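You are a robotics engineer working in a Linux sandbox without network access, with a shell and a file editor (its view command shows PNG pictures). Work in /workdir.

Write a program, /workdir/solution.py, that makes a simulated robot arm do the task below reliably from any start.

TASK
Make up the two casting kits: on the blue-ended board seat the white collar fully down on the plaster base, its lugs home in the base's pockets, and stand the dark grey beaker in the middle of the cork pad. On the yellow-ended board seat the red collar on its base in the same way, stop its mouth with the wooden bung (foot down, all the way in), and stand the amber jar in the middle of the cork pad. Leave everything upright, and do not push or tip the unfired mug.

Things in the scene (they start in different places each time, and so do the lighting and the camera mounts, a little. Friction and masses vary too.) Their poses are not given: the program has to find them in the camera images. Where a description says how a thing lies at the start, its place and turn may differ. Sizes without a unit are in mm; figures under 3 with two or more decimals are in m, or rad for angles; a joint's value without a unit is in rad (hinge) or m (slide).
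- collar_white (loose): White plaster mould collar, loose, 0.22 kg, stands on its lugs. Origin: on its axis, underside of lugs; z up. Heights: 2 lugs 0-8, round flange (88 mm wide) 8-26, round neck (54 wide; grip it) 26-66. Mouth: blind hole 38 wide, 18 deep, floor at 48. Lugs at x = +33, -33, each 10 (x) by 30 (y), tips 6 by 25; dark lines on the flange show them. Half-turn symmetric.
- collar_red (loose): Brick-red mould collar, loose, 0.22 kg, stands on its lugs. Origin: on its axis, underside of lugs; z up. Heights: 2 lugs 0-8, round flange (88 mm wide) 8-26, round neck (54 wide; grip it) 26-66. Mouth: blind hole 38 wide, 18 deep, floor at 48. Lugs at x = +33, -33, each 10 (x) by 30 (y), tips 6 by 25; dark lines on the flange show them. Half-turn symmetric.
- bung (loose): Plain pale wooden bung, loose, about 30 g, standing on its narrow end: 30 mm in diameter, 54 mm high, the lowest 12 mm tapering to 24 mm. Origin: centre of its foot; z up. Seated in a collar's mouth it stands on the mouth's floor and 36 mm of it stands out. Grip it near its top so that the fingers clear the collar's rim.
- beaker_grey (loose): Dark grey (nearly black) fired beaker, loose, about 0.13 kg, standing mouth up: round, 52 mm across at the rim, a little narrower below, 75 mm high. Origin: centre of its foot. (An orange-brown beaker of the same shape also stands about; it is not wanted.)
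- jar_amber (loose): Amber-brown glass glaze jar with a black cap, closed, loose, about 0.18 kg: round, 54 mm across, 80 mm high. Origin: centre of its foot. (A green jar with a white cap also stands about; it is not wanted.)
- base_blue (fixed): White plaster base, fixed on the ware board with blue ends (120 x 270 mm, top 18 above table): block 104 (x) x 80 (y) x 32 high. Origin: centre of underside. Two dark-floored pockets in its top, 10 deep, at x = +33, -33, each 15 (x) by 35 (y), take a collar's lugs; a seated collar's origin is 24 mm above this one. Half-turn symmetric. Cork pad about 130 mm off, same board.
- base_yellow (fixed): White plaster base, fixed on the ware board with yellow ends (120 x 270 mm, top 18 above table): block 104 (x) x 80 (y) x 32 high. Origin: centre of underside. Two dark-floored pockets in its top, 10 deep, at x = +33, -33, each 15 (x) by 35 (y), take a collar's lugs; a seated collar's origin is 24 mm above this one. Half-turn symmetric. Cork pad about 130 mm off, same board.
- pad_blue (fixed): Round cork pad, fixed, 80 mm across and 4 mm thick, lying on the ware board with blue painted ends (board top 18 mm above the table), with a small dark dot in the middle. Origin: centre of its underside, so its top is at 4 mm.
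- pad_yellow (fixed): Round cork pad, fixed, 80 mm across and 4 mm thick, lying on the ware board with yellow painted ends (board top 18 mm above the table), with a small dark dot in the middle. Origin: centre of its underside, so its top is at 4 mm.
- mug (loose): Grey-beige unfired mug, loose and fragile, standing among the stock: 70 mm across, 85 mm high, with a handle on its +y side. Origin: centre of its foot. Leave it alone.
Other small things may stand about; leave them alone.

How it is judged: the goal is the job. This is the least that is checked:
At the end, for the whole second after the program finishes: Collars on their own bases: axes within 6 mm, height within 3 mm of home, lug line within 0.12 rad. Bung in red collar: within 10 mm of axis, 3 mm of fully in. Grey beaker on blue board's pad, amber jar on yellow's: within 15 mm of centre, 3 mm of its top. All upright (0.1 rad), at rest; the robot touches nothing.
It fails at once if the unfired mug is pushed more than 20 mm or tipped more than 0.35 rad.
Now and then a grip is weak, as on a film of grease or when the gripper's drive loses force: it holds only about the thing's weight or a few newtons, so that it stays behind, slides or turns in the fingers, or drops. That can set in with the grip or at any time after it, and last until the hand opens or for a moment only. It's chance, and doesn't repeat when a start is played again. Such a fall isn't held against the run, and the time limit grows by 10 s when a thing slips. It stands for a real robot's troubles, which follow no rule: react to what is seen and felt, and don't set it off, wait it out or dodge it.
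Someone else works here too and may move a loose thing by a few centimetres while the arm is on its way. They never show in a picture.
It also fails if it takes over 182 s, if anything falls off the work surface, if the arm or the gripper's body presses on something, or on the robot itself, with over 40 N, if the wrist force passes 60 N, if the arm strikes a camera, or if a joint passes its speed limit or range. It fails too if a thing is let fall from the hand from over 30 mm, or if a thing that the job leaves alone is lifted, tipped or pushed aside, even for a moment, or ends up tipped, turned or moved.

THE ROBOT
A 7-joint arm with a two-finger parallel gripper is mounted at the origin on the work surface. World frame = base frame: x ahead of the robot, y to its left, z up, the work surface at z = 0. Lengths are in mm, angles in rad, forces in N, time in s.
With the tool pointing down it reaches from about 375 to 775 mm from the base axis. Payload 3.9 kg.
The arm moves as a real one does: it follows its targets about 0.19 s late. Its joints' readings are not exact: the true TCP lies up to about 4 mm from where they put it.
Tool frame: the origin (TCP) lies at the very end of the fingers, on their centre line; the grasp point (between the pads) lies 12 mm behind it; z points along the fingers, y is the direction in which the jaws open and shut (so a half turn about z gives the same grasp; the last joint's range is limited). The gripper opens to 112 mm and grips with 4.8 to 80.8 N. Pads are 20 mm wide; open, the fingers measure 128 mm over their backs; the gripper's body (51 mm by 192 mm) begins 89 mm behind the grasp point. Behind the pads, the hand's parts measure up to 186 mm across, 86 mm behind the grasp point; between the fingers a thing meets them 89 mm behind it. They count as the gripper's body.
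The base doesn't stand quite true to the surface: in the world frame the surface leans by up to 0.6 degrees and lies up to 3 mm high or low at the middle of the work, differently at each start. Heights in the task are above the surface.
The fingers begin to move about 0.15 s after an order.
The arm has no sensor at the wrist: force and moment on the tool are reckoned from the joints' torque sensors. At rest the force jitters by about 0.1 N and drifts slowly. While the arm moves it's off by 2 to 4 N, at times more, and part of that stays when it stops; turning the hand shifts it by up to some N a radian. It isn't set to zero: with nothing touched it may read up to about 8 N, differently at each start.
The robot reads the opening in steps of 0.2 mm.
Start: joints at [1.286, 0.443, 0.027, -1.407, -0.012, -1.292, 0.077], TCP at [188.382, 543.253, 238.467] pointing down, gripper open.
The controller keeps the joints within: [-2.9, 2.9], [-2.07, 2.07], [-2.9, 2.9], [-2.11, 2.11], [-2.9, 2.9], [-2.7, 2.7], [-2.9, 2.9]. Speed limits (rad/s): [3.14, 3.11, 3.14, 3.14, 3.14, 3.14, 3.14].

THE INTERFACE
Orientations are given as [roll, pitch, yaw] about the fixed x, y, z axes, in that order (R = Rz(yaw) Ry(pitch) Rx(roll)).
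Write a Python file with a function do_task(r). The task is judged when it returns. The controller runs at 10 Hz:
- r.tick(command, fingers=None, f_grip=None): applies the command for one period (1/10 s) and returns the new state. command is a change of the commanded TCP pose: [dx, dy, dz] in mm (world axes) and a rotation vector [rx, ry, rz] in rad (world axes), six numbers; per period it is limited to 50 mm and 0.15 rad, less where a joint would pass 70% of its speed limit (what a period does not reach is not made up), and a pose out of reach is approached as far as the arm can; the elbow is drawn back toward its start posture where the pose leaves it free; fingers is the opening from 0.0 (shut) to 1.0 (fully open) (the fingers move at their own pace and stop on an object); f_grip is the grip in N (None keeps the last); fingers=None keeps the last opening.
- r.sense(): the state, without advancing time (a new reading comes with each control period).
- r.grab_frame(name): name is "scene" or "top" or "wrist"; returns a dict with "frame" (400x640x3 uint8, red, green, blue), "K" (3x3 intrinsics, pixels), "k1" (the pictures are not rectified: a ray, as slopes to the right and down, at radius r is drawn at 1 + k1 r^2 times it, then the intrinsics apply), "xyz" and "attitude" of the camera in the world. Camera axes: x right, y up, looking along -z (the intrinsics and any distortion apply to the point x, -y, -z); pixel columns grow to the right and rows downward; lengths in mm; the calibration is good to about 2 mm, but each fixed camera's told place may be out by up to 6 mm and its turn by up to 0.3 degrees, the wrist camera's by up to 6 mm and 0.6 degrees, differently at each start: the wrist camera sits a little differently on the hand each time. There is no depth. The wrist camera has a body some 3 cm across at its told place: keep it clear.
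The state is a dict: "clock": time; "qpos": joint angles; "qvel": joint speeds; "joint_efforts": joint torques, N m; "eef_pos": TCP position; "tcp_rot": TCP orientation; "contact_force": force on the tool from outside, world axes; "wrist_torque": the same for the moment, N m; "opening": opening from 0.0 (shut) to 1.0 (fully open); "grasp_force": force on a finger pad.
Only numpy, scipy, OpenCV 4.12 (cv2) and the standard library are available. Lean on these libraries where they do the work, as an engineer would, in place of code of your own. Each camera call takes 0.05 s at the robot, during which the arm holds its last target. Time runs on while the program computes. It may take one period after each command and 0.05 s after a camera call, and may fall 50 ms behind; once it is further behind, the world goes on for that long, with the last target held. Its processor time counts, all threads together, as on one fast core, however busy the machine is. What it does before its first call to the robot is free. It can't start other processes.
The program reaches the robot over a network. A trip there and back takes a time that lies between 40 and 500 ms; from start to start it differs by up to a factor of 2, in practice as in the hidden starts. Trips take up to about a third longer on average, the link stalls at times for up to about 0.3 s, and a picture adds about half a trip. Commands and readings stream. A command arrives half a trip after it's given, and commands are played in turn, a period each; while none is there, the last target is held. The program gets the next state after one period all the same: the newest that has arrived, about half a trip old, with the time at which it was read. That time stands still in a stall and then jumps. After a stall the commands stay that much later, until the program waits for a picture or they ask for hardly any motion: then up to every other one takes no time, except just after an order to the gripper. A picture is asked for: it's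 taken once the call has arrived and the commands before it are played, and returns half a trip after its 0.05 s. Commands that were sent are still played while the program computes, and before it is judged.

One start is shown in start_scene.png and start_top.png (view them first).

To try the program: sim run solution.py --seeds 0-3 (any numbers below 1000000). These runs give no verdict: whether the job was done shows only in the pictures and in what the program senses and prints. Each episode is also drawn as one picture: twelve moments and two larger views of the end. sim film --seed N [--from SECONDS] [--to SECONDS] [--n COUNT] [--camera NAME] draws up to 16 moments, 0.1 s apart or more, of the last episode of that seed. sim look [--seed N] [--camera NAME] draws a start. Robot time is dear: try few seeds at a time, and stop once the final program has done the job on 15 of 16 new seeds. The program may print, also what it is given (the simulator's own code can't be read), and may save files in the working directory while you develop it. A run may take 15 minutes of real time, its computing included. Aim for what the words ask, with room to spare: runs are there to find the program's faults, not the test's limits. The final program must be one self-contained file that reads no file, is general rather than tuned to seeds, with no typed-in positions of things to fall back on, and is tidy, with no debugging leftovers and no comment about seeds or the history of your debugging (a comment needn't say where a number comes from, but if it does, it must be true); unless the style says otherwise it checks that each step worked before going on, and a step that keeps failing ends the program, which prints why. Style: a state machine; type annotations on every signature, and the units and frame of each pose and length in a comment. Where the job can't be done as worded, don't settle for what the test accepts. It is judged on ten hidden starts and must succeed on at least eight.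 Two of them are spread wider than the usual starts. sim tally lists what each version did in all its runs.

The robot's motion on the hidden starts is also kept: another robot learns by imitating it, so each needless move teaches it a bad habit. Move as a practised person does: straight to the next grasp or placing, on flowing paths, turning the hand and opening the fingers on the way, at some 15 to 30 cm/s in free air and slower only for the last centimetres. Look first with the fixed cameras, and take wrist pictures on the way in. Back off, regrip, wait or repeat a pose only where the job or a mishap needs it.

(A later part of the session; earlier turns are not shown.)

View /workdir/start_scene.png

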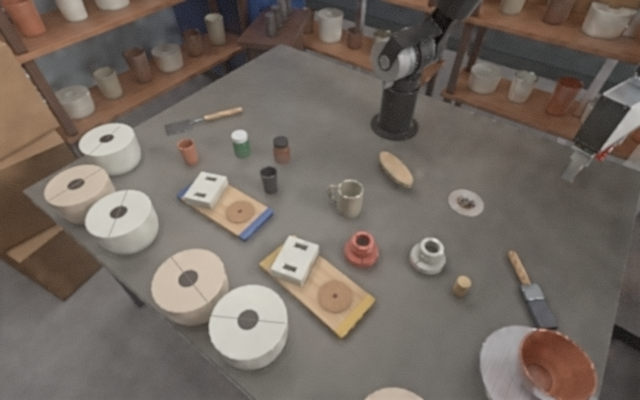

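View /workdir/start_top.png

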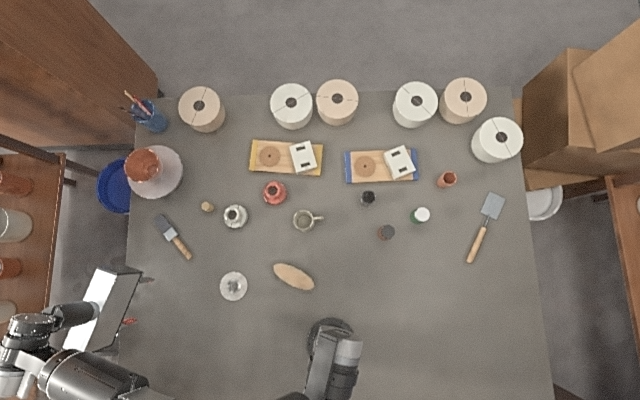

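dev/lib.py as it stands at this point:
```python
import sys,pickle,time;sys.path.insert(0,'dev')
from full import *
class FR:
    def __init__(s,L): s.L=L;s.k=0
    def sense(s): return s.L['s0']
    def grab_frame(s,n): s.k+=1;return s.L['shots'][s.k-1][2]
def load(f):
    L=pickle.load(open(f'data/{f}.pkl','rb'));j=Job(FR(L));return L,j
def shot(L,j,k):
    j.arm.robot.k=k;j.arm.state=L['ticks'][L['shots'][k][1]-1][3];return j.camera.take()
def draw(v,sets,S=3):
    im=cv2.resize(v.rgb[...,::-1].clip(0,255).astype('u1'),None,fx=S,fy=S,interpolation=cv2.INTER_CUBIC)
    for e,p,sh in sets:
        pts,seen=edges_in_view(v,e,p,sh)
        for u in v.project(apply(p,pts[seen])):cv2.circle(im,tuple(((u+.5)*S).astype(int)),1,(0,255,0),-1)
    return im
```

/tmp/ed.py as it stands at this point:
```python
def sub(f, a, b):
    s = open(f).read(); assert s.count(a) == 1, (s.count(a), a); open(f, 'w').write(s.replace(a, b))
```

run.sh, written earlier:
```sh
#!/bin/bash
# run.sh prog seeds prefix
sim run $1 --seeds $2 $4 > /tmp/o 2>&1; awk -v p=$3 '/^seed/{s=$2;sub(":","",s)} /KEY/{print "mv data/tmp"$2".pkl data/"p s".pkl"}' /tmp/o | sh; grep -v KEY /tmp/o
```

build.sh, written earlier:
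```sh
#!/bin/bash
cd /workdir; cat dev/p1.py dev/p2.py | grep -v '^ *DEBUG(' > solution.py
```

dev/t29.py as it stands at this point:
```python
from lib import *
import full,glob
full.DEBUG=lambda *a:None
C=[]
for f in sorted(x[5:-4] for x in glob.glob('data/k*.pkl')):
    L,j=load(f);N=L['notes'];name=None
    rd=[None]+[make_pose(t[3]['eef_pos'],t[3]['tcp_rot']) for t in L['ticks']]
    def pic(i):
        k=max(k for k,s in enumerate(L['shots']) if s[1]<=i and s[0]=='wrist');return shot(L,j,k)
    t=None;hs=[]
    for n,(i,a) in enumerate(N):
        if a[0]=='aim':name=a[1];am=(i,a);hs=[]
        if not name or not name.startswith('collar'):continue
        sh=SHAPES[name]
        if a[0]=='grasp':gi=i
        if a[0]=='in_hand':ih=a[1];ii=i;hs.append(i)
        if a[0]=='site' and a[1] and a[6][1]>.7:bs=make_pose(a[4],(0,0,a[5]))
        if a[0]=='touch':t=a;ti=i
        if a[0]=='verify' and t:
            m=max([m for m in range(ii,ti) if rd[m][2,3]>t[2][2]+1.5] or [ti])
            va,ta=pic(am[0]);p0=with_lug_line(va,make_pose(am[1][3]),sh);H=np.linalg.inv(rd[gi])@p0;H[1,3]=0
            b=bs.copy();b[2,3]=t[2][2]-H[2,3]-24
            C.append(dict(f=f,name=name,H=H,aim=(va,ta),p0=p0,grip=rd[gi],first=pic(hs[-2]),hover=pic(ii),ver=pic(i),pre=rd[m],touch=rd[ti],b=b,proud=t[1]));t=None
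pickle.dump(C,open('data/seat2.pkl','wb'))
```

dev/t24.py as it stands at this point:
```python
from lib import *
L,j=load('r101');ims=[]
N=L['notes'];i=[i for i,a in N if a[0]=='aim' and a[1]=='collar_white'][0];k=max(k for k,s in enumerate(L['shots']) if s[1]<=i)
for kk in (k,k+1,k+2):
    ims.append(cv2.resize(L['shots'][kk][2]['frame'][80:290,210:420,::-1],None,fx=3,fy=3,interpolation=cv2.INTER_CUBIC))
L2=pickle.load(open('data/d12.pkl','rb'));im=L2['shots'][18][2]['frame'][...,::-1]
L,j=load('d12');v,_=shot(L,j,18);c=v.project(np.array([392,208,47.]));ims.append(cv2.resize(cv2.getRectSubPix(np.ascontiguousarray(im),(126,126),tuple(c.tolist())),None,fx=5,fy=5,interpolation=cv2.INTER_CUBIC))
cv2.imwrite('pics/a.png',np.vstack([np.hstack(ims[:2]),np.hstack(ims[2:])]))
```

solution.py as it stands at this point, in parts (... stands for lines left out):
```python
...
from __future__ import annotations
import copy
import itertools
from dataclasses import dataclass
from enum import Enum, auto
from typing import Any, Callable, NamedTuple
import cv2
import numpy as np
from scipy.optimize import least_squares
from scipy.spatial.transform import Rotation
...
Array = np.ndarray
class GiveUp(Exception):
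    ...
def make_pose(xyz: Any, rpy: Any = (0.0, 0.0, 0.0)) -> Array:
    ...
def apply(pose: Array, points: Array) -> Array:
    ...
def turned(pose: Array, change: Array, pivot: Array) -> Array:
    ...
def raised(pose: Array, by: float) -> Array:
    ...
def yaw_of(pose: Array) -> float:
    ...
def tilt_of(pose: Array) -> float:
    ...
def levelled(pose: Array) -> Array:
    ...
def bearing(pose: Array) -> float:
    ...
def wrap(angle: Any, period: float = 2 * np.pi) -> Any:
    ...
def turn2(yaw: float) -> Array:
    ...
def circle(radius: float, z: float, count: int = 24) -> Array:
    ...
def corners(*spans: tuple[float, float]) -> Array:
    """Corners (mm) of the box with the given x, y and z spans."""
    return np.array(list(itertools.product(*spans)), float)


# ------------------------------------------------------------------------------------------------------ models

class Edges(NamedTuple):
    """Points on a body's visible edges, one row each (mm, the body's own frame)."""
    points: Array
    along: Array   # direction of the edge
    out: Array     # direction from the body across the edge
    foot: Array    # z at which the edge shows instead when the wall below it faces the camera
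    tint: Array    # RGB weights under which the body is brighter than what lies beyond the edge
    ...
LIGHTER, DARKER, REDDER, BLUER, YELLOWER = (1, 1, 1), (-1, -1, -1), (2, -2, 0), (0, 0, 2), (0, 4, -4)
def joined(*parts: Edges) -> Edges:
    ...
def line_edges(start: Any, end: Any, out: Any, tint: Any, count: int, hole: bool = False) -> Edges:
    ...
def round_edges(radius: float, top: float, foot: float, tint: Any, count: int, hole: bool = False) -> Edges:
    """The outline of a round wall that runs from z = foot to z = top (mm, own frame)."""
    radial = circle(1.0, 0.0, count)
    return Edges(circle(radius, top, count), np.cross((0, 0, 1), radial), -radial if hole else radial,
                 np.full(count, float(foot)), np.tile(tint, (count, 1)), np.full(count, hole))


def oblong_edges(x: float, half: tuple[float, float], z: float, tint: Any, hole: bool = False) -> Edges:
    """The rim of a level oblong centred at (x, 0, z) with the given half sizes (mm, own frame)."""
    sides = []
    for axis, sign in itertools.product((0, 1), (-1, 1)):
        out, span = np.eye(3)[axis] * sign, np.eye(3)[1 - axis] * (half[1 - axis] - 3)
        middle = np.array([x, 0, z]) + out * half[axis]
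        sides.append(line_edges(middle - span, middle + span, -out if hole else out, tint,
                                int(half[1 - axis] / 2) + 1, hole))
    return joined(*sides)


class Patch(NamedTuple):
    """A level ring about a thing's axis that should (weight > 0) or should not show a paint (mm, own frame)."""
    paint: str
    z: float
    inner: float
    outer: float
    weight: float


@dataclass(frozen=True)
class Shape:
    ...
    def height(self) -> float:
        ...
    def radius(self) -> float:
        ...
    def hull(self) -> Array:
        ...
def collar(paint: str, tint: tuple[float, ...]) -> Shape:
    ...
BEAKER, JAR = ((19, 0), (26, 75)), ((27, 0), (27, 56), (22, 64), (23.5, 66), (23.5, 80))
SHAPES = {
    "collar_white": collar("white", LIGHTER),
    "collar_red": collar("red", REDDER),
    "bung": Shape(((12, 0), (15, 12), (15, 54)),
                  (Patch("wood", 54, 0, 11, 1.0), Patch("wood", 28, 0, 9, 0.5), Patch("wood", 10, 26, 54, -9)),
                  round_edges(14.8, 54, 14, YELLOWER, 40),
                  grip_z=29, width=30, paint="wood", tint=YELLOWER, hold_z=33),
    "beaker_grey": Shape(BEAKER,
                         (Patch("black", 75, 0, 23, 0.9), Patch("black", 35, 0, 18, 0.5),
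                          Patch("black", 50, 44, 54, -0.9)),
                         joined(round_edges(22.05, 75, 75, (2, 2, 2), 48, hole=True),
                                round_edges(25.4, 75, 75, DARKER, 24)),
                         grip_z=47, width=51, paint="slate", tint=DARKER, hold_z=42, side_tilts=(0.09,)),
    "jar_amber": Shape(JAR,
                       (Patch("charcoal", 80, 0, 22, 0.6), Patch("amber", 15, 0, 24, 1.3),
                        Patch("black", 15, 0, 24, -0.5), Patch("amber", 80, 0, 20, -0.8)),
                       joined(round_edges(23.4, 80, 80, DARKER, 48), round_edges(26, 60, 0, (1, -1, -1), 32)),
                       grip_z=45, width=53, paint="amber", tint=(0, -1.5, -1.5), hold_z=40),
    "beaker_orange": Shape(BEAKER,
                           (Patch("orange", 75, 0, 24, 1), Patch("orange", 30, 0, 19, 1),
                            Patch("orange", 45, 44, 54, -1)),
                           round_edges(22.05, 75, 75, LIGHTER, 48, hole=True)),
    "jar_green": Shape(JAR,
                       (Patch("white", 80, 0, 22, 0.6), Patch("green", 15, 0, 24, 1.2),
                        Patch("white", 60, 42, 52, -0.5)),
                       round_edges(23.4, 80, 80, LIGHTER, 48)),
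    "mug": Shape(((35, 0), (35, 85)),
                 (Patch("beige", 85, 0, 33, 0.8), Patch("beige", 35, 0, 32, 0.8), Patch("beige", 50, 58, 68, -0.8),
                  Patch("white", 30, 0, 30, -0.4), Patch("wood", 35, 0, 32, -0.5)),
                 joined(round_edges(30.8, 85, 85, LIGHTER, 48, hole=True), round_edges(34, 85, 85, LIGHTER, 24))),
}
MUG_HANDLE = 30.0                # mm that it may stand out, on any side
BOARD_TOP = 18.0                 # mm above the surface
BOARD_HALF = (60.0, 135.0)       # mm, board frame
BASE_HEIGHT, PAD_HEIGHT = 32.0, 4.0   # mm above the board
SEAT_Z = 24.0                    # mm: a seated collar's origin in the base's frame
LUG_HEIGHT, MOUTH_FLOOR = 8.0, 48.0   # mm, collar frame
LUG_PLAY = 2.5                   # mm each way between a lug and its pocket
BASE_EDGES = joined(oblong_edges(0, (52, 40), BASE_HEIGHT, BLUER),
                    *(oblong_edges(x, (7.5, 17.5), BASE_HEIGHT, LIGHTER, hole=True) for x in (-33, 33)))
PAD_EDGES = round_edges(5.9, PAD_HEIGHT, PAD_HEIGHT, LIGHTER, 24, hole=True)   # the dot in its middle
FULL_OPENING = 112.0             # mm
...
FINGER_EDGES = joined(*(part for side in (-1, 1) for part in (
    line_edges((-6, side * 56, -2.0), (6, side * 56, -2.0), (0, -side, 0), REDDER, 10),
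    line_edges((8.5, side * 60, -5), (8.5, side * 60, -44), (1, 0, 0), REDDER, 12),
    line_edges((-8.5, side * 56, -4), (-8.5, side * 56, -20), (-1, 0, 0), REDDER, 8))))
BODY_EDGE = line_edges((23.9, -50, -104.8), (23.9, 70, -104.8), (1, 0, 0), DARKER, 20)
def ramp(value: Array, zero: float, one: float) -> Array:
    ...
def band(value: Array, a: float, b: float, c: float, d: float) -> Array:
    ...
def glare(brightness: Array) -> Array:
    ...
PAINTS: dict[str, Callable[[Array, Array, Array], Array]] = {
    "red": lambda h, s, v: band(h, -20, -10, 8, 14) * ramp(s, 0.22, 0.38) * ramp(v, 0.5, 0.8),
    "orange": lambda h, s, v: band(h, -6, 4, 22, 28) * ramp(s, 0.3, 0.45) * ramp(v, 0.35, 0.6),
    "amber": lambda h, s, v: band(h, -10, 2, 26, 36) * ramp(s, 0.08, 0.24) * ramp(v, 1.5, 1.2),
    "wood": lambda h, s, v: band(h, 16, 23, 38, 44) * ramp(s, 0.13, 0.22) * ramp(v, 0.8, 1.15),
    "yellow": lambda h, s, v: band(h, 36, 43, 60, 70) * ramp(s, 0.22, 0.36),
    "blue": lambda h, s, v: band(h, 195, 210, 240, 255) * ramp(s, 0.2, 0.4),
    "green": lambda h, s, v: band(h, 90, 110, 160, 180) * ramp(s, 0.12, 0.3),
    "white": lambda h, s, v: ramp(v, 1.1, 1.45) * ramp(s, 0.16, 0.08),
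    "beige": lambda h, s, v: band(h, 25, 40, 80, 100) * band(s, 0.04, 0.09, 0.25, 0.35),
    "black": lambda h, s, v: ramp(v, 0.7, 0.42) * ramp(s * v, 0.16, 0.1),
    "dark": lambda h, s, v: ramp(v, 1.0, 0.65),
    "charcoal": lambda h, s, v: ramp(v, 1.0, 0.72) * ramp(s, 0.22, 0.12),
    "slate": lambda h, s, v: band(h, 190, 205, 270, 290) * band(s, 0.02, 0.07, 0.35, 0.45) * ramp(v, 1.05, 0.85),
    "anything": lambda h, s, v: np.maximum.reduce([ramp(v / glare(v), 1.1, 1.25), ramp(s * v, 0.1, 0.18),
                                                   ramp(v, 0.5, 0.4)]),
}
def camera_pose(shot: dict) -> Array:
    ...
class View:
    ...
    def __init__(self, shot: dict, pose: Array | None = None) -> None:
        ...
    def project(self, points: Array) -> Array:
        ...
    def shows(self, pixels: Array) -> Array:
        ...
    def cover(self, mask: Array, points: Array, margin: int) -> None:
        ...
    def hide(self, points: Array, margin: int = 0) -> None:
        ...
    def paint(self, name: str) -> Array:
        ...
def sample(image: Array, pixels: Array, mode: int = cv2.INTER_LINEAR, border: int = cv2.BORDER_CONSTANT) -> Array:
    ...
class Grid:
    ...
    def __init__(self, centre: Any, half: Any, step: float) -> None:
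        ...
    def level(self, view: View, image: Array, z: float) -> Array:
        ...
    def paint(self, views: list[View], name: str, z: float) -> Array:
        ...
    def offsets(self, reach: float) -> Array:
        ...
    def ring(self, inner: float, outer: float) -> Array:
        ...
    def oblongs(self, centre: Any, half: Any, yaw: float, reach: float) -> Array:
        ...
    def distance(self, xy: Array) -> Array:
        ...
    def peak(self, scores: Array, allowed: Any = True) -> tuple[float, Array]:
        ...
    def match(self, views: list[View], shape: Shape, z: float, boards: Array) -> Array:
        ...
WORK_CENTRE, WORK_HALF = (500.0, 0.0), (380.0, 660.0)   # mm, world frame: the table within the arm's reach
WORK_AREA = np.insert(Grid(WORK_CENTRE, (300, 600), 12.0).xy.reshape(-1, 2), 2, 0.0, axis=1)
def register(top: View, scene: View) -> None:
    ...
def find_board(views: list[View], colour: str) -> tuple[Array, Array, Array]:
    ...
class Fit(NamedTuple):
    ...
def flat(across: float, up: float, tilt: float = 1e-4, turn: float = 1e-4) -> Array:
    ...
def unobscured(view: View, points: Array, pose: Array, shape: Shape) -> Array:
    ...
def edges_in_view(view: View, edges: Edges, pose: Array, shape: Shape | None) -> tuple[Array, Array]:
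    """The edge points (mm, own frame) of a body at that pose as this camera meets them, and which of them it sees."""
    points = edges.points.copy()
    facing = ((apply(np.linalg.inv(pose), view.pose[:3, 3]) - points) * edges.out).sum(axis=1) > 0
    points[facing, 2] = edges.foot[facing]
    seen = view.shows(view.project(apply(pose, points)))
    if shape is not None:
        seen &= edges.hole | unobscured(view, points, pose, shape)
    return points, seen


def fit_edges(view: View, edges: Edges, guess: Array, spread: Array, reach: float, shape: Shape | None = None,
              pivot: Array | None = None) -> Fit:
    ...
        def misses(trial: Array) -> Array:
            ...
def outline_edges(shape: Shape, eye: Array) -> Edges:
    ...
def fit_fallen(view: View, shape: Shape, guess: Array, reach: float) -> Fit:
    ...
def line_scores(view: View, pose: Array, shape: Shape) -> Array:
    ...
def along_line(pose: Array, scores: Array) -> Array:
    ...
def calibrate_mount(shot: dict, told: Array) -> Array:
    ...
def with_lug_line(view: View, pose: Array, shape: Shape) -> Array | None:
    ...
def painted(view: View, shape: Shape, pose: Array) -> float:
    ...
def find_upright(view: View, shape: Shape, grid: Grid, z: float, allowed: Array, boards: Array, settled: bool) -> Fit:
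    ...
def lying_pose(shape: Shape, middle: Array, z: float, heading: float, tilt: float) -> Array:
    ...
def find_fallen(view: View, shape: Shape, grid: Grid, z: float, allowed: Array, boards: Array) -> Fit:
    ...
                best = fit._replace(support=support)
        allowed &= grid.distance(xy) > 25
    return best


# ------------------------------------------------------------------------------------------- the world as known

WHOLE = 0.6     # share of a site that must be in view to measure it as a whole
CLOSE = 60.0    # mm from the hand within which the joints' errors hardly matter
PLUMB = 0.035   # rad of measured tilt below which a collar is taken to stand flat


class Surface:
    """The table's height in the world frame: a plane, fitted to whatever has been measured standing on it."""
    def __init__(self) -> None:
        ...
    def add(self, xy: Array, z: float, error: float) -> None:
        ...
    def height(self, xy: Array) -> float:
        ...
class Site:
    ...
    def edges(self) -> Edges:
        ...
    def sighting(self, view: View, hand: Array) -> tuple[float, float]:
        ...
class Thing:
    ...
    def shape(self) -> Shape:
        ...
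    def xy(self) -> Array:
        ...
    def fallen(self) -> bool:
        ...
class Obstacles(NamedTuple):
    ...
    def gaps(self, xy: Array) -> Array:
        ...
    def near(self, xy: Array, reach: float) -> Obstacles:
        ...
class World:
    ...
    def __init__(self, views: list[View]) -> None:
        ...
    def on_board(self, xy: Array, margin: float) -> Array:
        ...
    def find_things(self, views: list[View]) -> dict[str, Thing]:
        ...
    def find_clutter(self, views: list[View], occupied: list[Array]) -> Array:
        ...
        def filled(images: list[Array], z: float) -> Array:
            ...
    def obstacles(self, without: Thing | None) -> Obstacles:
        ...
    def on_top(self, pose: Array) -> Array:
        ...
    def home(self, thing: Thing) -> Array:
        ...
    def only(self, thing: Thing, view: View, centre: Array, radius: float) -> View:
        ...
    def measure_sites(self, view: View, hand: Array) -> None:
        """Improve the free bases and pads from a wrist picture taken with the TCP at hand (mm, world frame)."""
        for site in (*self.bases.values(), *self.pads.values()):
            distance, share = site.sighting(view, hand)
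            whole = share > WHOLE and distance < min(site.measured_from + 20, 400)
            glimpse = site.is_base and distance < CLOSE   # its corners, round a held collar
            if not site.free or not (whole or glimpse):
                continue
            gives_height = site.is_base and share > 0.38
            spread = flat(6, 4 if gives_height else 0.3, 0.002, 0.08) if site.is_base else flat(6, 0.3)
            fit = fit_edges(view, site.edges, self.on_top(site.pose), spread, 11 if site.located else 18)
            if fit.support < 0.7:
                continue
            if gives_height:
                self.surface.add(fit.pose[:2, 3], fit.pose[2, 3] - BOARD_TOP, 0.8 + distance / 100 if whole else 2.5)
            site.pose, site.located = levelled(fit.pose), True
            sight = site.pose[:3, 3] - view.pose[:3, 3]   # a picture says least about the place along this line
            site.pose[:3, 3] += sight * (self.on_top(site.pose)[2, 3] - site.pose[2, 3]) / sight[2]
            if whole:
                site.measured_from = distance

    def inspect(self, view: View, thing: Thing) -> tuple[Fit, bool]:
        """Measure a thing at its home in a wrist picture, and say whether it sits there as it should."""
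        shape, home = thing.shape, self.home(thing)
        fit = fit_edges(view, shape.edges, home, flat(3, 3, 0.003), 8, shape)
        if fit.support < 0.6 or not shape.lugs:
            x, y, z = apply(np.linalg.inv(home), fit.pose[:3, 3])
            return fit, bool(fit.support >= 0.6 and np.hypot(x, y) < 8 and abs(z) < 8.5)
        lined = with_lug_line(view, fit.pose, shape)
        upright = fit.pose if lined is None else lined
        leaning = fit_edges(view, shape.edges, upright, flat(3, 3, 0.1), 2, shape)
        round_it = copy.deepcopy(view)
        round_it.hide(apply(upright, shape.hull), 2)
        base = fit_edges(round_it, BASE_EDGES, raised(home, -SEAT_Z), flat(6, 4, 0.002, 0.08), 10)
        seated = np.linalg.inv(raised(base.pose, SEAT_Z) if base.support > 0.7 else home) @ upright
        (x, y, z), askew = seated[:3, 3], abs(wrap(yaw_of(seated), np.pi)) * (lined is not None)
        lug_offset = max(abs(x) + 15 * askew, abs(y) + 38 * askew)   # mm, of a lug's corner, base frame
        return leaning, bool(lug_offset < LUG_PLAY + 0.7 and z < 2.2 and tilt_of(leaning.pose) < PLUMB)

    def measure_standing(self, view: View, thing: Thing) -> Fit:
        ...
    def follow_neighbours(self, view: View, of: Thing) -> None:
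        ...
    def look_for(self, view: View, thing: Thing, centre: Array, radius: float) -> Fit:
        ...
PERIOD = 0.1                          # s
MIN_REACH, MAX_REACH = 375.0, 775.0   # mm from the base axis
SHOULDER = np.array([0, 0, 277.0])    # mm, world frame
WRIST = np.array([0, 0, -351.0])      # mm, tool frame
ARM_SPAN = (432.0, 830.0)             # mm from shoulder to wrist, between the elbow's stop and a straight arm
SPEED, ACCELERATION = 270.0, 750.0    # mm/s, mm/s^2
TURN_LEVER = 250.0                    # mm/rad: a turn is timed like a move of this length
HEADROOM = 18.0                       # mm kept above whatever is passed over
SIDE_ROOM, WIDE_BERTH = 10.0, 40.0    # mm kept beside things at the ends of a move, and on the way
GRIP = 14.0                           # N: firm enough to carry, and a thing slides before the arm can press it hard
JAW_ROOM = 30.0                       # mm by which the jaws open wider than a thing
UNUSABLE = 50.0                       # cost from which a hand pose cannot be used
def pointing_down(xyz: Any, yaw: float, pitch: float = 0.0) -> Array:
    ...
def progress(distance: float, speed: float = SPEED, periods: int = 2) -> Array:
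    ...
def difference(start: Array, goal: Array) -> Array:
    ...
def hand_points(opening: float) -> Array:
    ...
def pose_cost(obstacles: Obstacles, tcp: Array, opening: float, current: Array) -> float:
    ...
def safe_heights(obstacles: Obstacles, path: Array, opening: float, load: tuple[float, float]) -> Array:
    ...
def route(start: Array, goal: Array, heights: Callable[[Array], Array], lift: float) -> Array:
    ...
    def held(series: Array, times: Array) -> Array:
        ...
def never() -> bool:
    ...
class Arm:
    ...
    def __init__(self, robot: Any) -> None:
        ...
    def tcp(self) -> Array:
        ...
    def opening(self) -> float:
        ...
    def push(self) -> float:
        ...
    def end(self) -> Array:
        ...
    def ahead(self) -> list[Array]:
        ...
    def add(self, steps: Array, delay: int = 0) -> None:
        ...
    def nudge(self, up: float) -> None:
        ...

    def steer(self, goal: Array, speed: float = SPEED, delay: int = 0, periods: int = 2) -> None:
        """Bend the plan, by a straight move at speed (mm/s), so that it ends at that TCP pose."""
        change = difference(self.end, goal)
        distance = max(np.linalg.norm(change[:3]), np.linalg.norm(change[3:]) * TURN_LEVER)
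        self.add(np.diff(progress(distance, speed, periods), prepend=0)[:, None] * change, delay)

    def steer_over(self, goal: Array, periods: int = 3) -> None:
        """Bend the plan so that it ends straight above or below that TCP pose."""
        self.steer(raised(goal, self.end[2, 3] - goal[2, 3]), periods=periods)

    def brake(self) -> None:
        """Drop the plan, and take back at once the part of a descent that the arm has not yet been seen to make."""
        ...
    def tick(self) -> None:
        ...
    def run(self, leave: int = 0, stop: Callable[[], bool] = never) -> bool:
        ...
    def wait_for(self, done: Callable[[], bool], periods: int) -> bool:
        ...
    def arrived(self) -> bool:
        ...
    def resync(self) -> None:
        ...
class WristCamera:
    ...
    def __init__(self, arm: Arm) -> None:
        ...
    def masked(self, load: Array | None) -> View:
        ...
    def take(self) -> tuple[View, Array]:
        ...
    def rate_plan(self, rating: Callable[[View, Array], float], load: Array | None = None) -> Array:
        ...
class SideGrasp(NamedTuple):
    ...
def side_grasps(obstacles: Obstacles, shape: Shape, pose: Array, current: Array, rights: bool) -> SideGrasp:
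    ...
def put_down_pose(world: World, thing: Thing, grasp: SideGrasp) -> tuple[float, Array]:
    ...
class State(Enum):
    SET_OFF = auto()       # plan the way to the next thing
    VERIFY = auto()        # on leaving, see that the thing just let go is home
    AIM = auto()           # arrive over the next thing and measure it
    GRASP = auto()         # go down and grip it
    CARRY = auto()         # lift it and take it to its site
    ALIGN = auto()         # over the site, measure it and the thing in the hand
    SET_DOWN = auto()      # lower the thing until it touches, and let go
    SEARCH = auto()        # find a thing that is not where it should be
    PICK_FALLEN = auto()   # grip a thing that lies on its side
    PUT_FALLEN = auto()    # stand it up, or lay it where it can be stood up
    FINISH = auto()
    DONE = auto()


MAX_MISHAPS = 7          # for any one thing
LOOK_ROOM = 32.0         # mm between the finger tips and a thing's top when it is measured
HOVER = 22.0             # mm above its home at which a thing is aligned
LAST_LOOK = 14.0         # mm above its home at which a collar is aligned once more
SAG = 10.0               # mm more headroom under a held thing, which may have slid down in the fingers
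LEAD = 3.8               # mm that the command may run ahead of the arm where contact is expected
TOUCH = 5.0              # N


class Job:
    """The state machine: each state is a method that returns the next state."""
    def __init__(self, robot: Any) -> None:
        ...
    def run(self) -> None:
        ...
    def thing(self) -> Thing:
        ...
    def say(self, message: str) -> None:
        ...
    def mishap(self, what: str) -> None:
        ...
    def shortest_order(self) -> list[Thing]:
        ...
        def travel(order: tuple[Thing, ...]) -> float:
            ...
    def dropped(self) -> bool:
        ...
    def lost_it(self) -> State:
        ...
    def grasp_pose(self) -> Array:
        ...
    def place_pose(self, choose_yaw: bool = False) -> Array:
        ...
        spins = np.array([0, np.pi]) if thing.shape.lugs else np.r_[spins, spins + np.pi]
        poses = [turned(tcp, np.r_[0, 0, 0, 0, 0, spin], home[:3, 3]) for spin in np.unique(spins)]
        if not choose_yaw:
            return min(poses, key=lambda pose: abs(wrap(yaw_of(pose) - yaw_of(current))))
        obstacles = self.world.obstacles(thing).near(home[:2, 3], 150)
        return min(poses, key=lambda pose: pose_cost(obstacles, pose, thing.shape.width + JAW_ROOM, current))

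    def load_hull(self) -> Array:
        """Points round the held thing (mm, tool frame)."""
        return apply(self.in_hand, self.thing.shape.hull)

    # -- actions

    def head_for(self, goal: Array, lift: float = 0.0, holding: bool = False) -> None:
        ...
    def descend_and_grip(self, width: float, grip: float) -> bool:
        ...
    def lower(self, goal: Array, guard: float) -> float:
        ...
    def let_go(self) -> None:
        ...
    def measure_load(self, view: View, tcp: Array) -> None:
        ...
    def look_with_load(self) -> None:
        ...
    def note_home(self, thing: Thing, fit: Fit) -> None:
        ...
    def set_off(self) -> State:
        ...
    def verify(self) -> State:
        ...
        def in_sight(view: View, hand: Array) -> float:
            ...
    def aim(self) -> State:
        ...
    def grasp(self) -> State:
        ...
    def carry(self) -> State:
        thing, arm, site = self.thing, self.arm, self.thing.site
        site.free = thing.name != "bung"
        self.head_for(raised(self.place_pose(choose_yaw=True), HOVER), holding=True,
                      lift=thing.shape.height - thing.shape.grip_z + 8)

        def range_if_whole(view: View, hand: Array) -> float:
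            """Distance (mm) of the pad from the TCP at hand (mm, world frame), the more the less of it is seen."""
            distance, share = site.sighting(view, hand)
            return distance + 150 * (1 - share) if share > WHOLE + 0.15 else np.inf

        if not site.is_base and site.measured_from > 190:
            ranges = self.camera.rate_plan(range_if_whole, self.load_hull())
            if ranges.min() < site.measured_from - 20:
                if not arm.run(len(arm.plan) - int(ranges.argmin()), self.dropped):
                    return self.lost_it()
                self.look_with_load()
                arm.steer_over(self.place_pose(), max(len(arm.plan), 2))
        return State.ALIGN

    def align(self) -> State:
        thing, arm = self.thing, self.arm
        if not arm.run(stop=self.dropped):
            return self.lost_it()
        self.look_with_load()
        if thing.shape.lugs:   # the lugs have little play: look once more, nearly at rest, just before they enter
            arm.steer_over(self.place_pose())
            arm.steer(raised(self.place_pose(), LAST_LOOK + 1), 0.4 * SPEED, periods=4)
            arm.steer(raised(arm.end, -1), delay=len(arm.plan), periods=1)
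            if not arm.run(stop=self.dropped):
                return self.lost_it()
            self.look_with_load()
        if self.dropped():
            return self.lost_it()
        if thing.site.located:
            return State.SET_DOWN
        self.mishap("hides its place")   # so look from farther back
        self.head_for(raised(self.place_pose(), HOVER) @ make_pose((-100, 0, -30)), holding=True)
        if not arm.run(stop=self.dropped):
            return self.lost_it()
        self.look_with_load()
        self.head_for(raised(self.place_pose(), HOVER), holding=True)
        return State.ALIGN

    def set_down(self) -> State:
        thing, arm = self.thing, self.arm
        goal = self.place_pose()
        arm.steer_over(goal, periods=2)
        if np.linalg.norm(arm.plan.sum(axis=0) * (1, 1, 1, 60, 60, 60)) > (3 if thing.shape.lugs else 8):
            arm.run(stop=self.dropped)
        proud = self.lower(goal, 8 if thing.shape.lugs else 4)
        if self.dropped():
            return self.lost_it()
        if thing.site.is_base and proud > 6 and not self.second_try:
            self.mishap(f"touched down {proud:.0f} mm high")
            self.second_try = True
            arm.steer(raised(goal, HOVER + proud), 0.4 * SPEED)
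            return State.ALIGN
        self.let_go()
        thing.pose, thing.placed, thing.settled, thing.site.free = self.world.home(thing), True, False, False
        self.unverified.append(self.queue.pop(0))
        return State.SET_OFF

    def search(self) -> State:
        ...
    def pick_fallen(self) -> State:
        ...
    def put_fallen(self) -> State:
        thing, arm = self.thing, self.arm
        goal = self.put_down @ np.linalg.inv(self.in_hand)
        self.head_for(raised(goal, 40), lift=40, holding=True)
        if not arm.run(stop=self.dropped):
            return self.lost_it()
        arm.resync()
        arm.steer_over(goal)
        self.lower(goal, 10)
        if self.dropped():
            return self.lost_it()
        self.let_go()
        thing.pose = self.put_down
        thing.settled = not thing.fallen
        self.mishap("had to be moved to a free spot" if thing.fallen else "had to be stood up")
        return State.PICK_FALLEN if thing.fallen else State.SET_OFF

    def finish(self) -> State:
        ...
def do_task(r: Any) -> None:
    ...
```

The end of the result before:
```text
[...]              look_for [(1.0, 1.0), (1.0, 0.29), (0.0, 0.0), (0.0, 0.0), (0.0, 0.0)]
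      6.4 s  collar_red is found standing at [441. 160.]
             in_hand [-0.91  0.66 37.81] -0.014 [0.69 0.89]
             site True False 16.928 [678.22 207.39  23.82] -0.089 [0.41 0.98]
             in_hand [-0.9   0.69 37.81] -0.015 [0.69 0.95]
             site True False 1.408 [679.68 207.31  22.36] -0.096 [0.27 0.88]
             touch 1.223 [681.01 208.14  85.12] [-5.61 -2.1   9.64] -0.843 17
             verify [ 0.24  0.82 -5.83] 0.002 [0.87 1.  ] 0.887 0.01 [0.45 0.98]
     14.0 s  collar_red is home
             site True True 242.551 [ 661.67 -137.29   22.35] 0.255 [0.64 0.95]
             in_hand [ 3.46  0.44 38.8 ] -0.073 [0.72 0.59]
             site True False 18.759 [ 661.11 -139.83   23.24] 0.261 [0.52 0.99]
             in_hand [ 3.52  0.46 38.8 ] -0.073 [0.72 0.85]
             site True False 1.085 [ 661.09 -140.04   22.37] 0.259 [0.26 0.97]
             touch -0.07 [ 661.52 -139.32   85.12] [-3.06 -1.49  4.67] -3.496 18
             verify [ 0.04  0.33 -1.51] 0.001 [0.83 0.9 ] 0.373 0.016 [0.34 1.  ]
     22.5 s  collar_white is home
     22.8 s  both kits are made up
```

```bash
cd /workdir && sed -i "s#data/k\*.pkl#data/[km]*.pkl#" dev/t29.py && python3 dev/t29.py && cat > dev/t34.py <<'EOF'
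from lib import *
C=[c for c in pickle.load(open('data/seat2.pkl','rb')) if c['f'] in sys.argv[1:]];rows=[];S=1e-4
for c in C:
    sh=SHAPES[c['name']];row=[]
    for (v,tcp),g in ((c['first'],c['first'][1]@c['H']),(c['hover'],c['hover'][1]@c['H']),(c['ver'],c['touch']@c['H'])):
        v=copy.deepcopy(v);v.hide(apply(g,sh.hull),3)
        ft=fit_edges(v,BASE_EDGES,c['b'],flat(6,.3,.002,.08),11);im=draw(v,[(BASE_EDGES,ft.pose,None)],4);im=cv2.getRectSubPix(im,(640,480),tuple((v.project(c['b'][:3,3]+[0,0,32])*4-[0,120]).tolist()));cv2.putText(im,f"{c['f']} {ft.support:.2f} {ft.pose[:2,3].round(1)}",(5,20),0,.6,(0,255,255),2);row.append(im)
    rows.append(np.hstack(row))
cv2.imwrite('pics/a.png',np.vstack(rows))
EOF
python3 dev/t34.py m101 m22
```

View /workdir/pics/a.png

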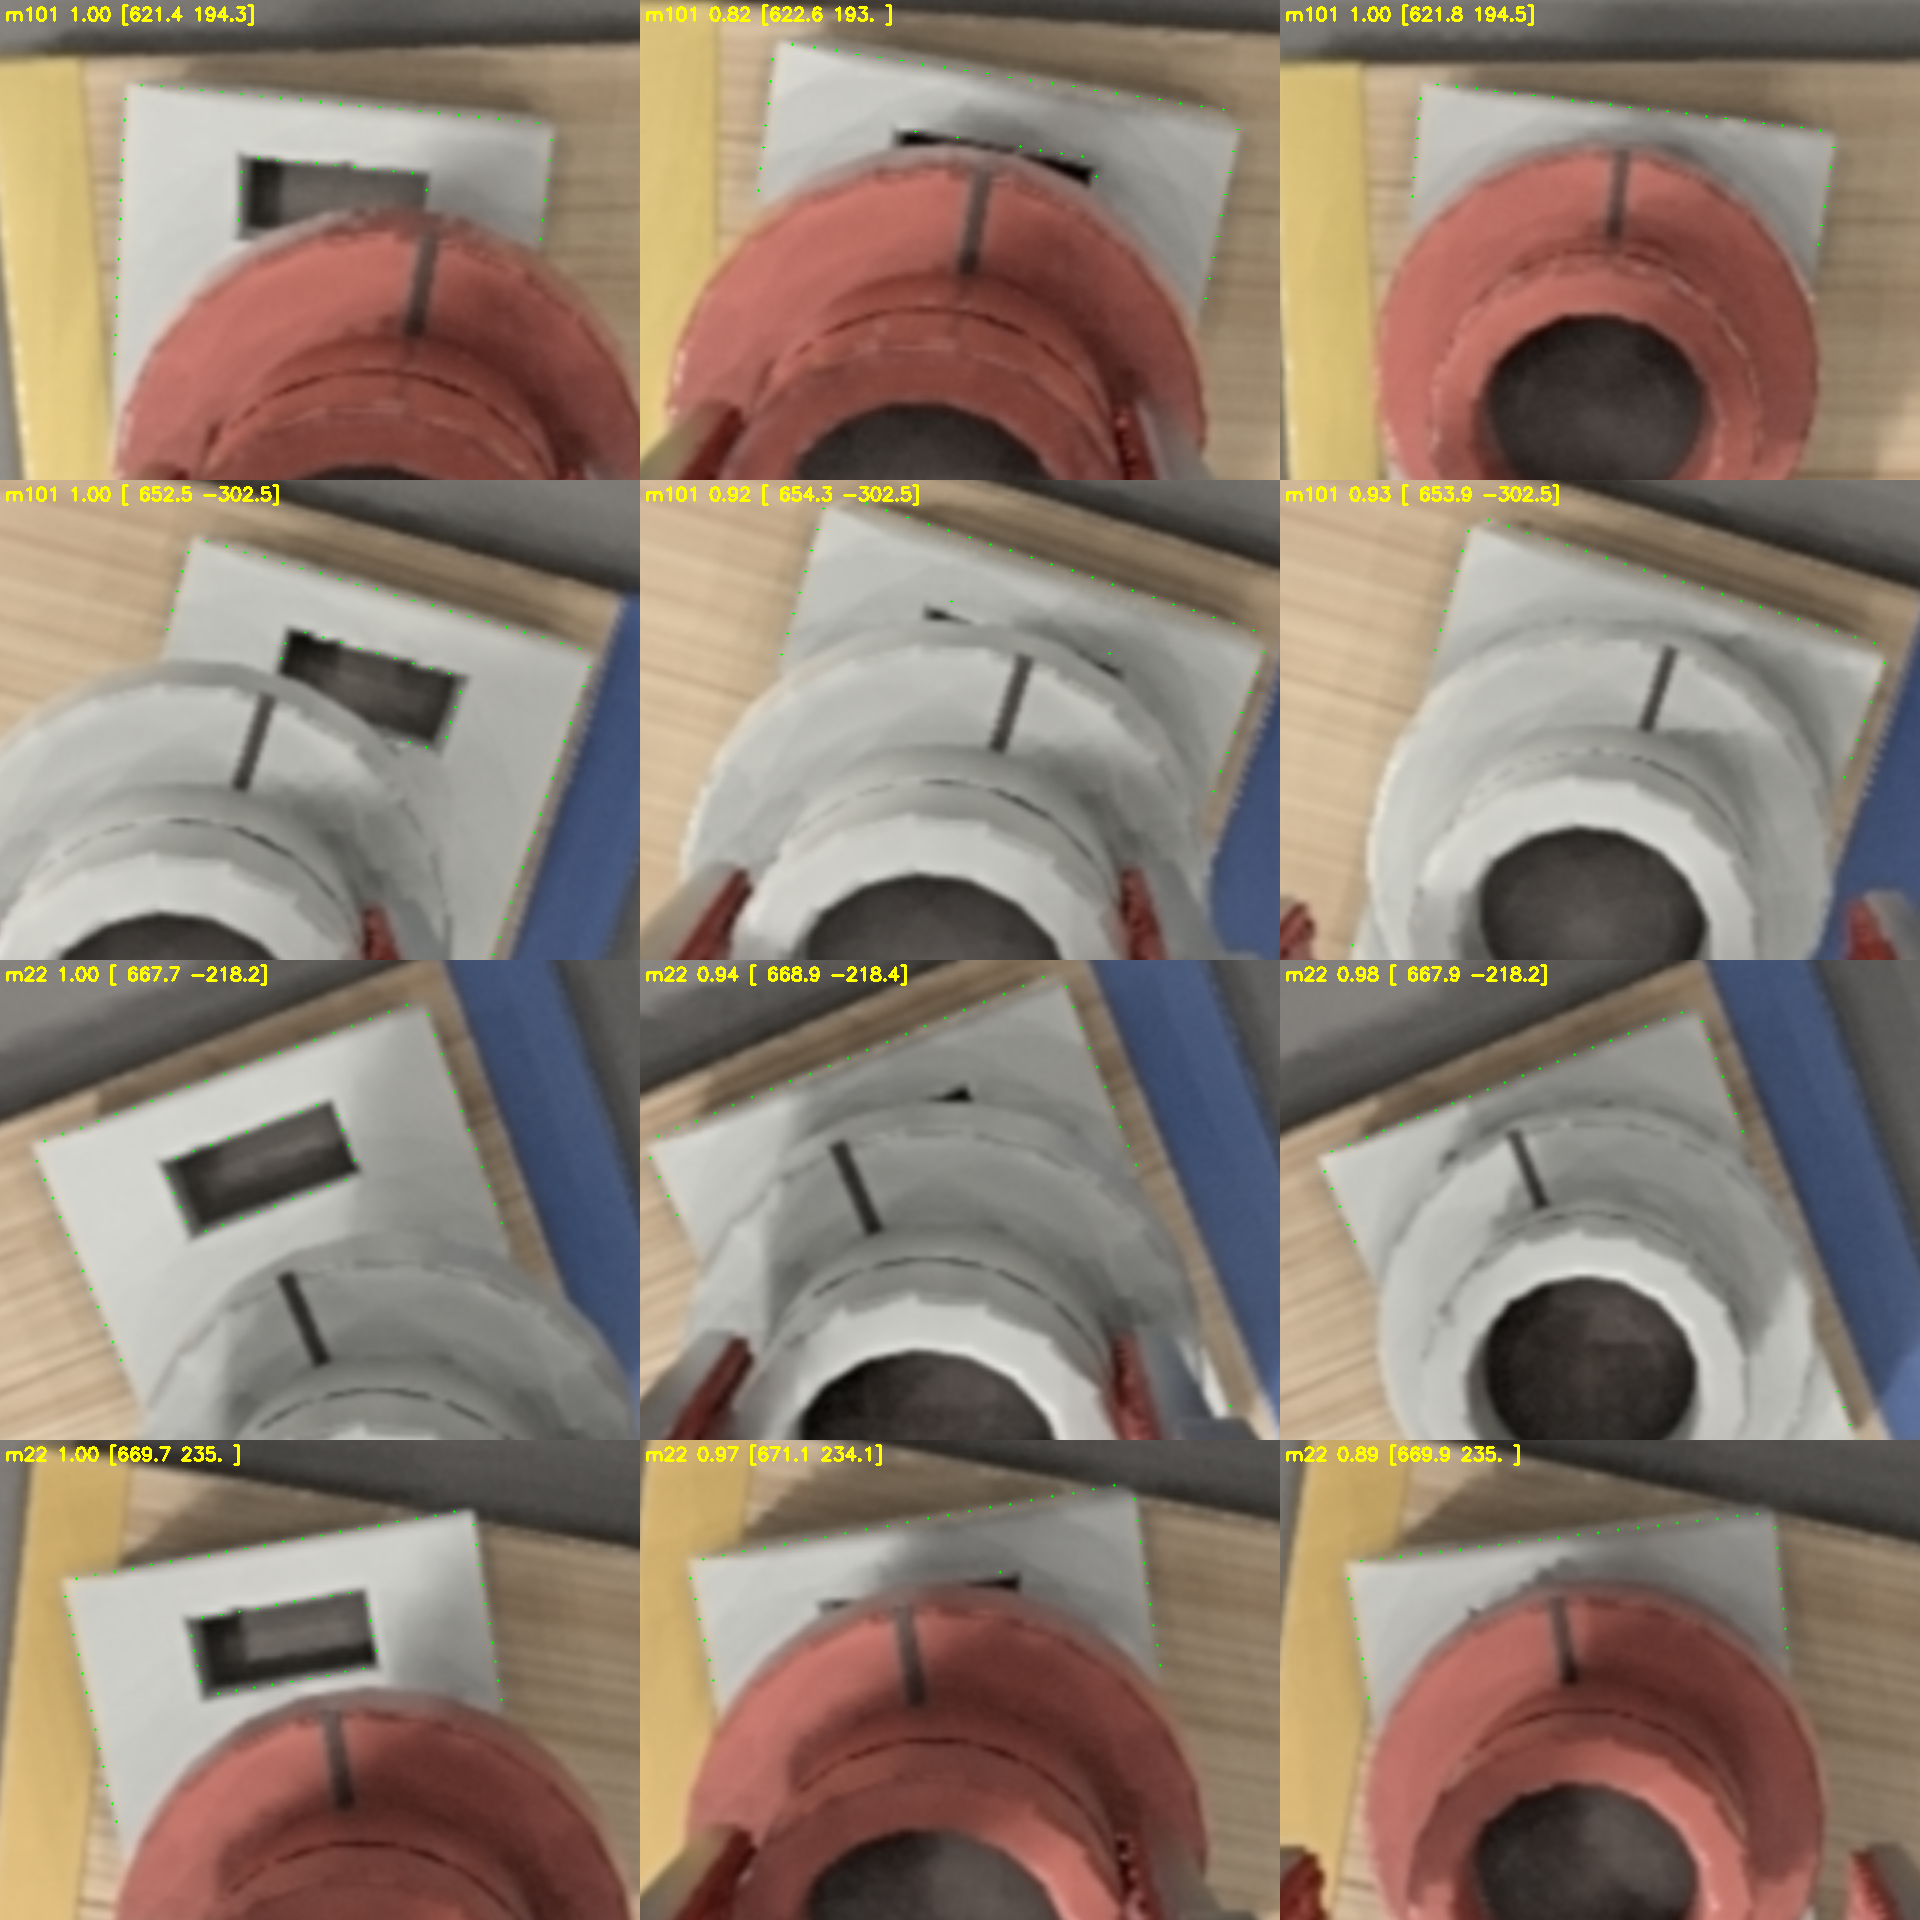

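```bash
cd /workdir && cat > /tmp/e11.py <<'EOF'
import sys,re; sys.path.insert(0,'/tmp')
from ed import sub
p1,p2='dev/p1.py','dev/p2.py'
def cut(f,a,b,new):
    s=open(f).read();i=s.index(a);j=s.index(b,i);open(f,'w').write(s[:i]+new+s[j:])
sub(p1,"    foot: Array    # z at which the edge shows instead when the wall below it faces the camera\n","    foot: Array    # z at which the edge shows instead when the wall below it faces the camera; NaN: it is not used then\n")
cut(p1,"def oblong_edges(","class Patch(",'''def oblong_edges(x: float, half: tuple[float, float], z: float, tint: Any, hole: bool = False) -> Edges:
    """The rim of a level oblong block or hole centred at (x, 0, z) with the given half sizes (mm, own frame).

    A block's wall that faces the camera is left out, since its top and its foot are easily confused.
    """
    sides = []
    for axis, sign in itertools.product((0, 1), (-1, 1)):
        out, span = np.eye(3)[axis] * sign, np.eye(3)[1 - axis] * (half[1 - axis] - 3)
        middle = np.array([x, 0, z]) + out * half[axis]
        sides.append(line_edges(middle - span, middle + span, -out if hole else out, tint,
                                int(half[1 - axis] / (1 if hole else 2.5)), hole))
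    rim = joined(*sides)
    return rim if hole else rim._replace(foot=rim.foot * np.nan)


''')
sub(p1,'''    points[facing, 2] = edges.foot[facing]
    seen = view.shows(view.project(apply(pose, points)))
''','''    unused = facing & np.isnan(edges.foot)
    points[:, 2] = np.where(facing & ~unused, edges.foot, points[:, 2])
    seen = view.shows(view.project(apply(pose, points))) & ~unused
''')
sub(p2,"WHOLE = 0.6     #","WHOLE = 0.55    #")
sub(p2,"gives_height = site.is_base and share > 0.38","gives_height = site.is_base and share > 0.3")
sub(p2,"raised(home, -SEAT_Z), flat(6, 4, 0.002, 0.08), 10)","raised(home, -SEAT_Z), flat(1.5, 1, 0.002, 0.03), 5)")
cut(p2,"        if thing.shape.lugs:   # the lugs have little play","        if self.dropped():","")
sub(p2,'''        if not arm.run(stop=self.dropped):
            return self.lost_it()
        self.look_with_load()
        if self.dropped():''','''        if thing.shape.lugs:   # the lugs have little play, so let the arm settle a little before the picture
            arm.steer(raised(arm.end, -3), delay=len(arm.plan), periods=1)
        if not arm.run(stop=self.dropped):
            return self.lost_it()
        self.look_with_load()
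        if self.dropped():''')
sub(p2,"LAST_LOOK = 14.0         # mm above its home at which a collar is aligned once more\n","SHORT = 16.0             # mm before its home at which a collar is aligned, so that it does not hide the far pocket\n")
sub(p2,"self.head_for(raised(self.place_pose(choose_yaw=True), HOVER), holding=True,\n                      lift=thing.shape.height - thing.shape.grip_z + 8)","self.head_for(self.hover_pose(choose_yaw=True), lift=thing.shape.height - thing.shape.grip_z + 8, holding=True)")
sub(p2,"self.head_for(raised(self.place_pose(), HOVER) @ make_pose((-100, 0, -30)), holding=True)","self.head_for(self.hover_pose() @ make_pose((-80, 0, -30)), holding=True)")
sub(p2,"self.head_for(raised(self.place_pose(), HOVER), holding=True)","self.head_for(self.hover_pose(), holding=True)")
sub(p2,"    def load_hull(",'''    def hover_pose(self, choose_yaw: bool = False) -> Array:
        """The TCP pose in which the held thing is aligned with its site."""
        return raised(self.place_pose(choose_yaw), HOVER) @ make_pose((-SHORT * self.thing.shape.lugs, 0, 0))

    def load_hull(''')
sub(p2,'''        arm.steer_over(goal, periods=2)
        if np.linalg.norm(arm.plan.sum(axis=0) * (1, 1, 1, 60, 60, 60)) > (3 if thing.shape.lugs else 8):
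            arm.run(stop=self.dropped)
        proud = self.lower(goal, 8 if thing.shape.lugs else 4)
''','''        arm.steer_over(goal)
        if np.linalg.norm(arm.plan.sum(axis=0) * (1, 1, 1, 60, 60, 60)) > 8:   # too far to do all of it on the way down
            arm.run(leave=2 * thing.shape.lugs, stop=self.dropped)
        proud = self.lower(goal, 10 if thing.shape.lugs else 4)
''')
sub(p2,"            arm.steer(raised(goal, HOVER + proud), 0.4 * SPEED)\n","            arm.steer(raised(goal, HOVER + proud), 0.4 * SPEED)\n            arm.steer_over(self.hover_pose(), delay=len(arm.plan) - 1)\n")
sub(p2,'''    def steer_over(self, goal: Array, periods: int = 3) -> None:''','''    def steer_over(self, goal: Array, periods: int = 3, delay: int = 0) -> None:''')
sub(p2,"self.end[2, 3] - goal[2, 3]), periods=periods)","self.end[2, 3] - goal[2, 3]), delay=delay, periods=periods)")
EOF
python3 /tmp/e11.py; dev/build.sh; python3 -m pyflakes solution.py;  awk 'length>120{print FILENAME": "FNR": "length}' solution.py; cat dev/p1.py dev/p2.py dev/tail.py > dev/full.py; cat dev/full.py dev/only.py > dev/fullc.py; for s in 19 101 22 28-30; do dev/run.sh dev/fullc.py $s n | grep -v -e 'site False' -e drawn -e ' run$' -e neighbour -e printed -e ' aim ' -e ' grasp ' -e ' load '; done
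```

```text
seed 19: ran (22.57 s, 0.47 s of it while the program computed)
  peaks (forces smoothed over 0.04 s; joint_speed as a share of its limit): {'wrist_N': 21.76, 'joint_speed': 0.39}
      4.5 s  collar_white is 6 mm from where it was expected and not in full view
             site True True 152.367 [ 669.54 -204.15   19.98] -0.162 [0.79 0.98]
             in_hand [ 1.2   0.43 34.19] -1.053 [0.73 0.61]
             site True False 15.351 [ 670.31 -204.51   18.51] -0.161 [0.29 1.  ]
             touch -0.706 [ 670.73 -203.15   75.94] [-3.   -1.96  7.09] 0.108 26
             verify [ 0.77  0.29 -1.8 ] 0.011 [0.84 0.82] 0.94 0.016 [0.18 1.  ]
     11.7 s  collar_white is home
             in_hand [ 3.5   0.7  37.44] -0.264 [0.73 0.85]
             site True False 18.803 [584.46 240.02  20.42] 0.358 [0.39 1.  ]
             touch 2.669 [580.92 240.67  83.77] [-1.35 -3.19  6.12] -0.944 22
             verify [-1.51  1.36 -2.48] 0.007 [0.85 0.97] 1.634 0.012 [0.13 1.  ]
     20.8 s  collar_red is home
     21.2 s  both kits are made up
seed 101: ran (25.25 s, 0.48 s of it while the program computed)
  peaks (forces smoothed over 0.04 s; joint_speed as a share of its limit): {'wrist_N': 15.02, 'joint_speed': 0.28}
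             in_hand [ 1.24  0.25 35.14] 0.183 [0.72 0.95]
             site True False 17.515 [621.77 194.3   17.4 ] -0.129 [0.39 0.94]
             touch 0.073 [620.68 194.98  76.53] [ 4.79 -3.42  4.09] -1.705 34
             verify [-0.15  0.57 -1.78] 0.002 [0.9  0.99] 0.665 0.003 [0.3 1. ]
     12.6 s  collar_red is home
     15.4 s  collar_white slipped out of the fingers
             in_hand [-0.6   0.44 37.82] 0.315 [0.71 0.7 ]
             site True False 15.661 [ 652.1  -302.16   18.25] 0.015 [0.49 0.9 ]
             touch 2.804 [ 652.73 -301.57   82.37] [ 3.74 -1.83  3.89] -1.474 22
             verify [ 0.63  0.15 -0.22] 0.001 [0.84 0.89] 0.646 0.018 [0.15 1.  ]
     23.5 s  collar_white is home
     23.9 s  both kits are made up
seed 22: ran (22.01 s, 0.5 s of it while the program computed)
  peaks (forces smoothed over 0.04 s; joint_speed as a share of its limit): {'wrist_N': 25.06, 'joint_speed': 0.38}
      8.0 s  collar_white has shifted in the fingers
             in_hand [-5.58  0.46 42.5 ] -0.37 [0.7  0.76]
             site True False 17.427 [ 667.91 -218.13   16.87] 0.038 [0.52 0.99]
             touch -5.717 [ 672.9  -219.17   78.42] [0.75 1.62 0.49] -6.549 29
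             verify [ 2.58 -0.45 -1.37] 0.004 [0.91 0.79] 2.642 0.014 [0.27 1.  ]
     12.2 s  collar_white is home
             in_hand [-0.48  0.69 37.99] -0.14 [0.72 0.9 ]
             site True False 16.773 [669.93 235.11  15.73] 0.427 [0.5  0.99]
             touch -1.347 [670.39 236.2   76.64] [-2.39  0.77  0.36] -5.838 27
             verify [ 0.25  0.25 -2.55] 0.008 [0.85 1.  ] 0.561 0.005 [0.16 1.  ]
     20.2 s  collar_red is home
     20.6 s  both kits are made up
seed 28: ran (20.38 s, 0.5 s of it while the program computed)
  peaks (forces smoothed over 0.04 s; joint_speed as a share of its limit): {'wrist_N': 13.52, 'joint_speed': 0.42}
             in_hand [-1.11  0.56 38.1 ] -0.053 [0.64 0.87]
             site True False 18.927 [ 597.48 -345.1    20.1 ] -0.261 [0.51 0.98]
             touch 1.465 [ 598.62 -344.53   83.16] [-4.8   1.63  5.62] 1.524 21
             verify [-0.77  0.76 -2.63] 0.002 [0.85 0.99] 0.85 0.005 [0.1 1. ]
     10.1 s  collar_red is home
             in_hand [ 0.56  0.89 37.57] -0.315 [0.67 0.68]
             site True False 16.881 [651.56 245.8   23.03] 0.156 [0.49 1.  ]
             touch 1.049 [651.24 247.1   84.58] [-3.94 -0.92  9.23] -0.468 23
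             verify [ 0.41  0.56 -0.58] 0.004 [0.85 0.86] 0.724 0.013 [0.1  0.94]
     18.6 s  collar_white is home
     19.0 s  both kits are made up
seed 29: ran (18.86 s, 0.5 s of it while the program computed)
  peaks (forces smoothed over 0.04 s; joint_speed as a share of its limit): {'wrist_N': 30.01, 'joint_speed': 0.35}
             site True True 230.238 [676.14 109.94  17.04] 0.344 [0.63 0.9 ]
             in_hand [-0.06  0.65 37.19] -0.161 [0.72 0.8 ]
             site True False 17.962 [674.07 110.83  17.09] 0.347 [0.49 0.98]
             touch 2.088 [673.75 111.54  80.8 ] [-4.51 -3.27  6.27] -0.613 20
             verify [-0.32  0.36 -0.93] 0.003 [0.86 0.91] 0.489 0.013 [0.16 0.96]
      8.9 s  collar_white is home
             in_hand [ 1.26  0.37 38.08] 0.242 [0.73 0.92]
             site True False 14.06 [ 595.54 -268.94   18.06] 0.346 [0.3  0.96]
             touch 4.174 [ 594.73 -269.08   84.06] [-2.4  -1.39  5.96] -2.19 21
             verify [-0.14 -0.16 -1.31] 0.003 [0.85 0.99] 0.271 0.017 [0.16 1.  ]
     17.1 s  collar_red is home
     17.5 s  both kits are made up
seed 30: ran (25.58 s, 0.51 s of it while the program computed)
  peaks (forces smoothed over 0.04 s; joint_speed as a share of its limit): {'wrist_N': 14.48, 'joint_speed': 0.24}
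             in_hand [ 0.72  0.21 34.12] -0.492 [0.73 0.97]
             site True False 16.714 [605.75 -43.96  16.14] 0.226 [0.42 1.  ]
             touch 1.068 [605.54 -43.25  76.31] [ 1.   -0.89  5.43] -1.523 25
             verify [0.82 0.96 0.51] 0.005 [0.85 0.97] 1.153 0.003 [0.09 0.93]
     14.0 s  collar_red is home
             in_hand [ 0.61 -0.02 37.8 ] -0.164 [0.72 0.77]
             site True False 18.189 [598.89 334.01  16.92] 0.356 [0.51 1.  ]
             touch -1.541 [598.36 334.21  76.63] [-0.43 -2.87  7.34] 0.047 29
             verify [ 0.99  0.6  -1.4 ] 0.005 [0.84 0.92] 1.072 0.013 [0.15 0.92]
     23.7 s  collar_white is home
     24.2 s  both kits are made up
```

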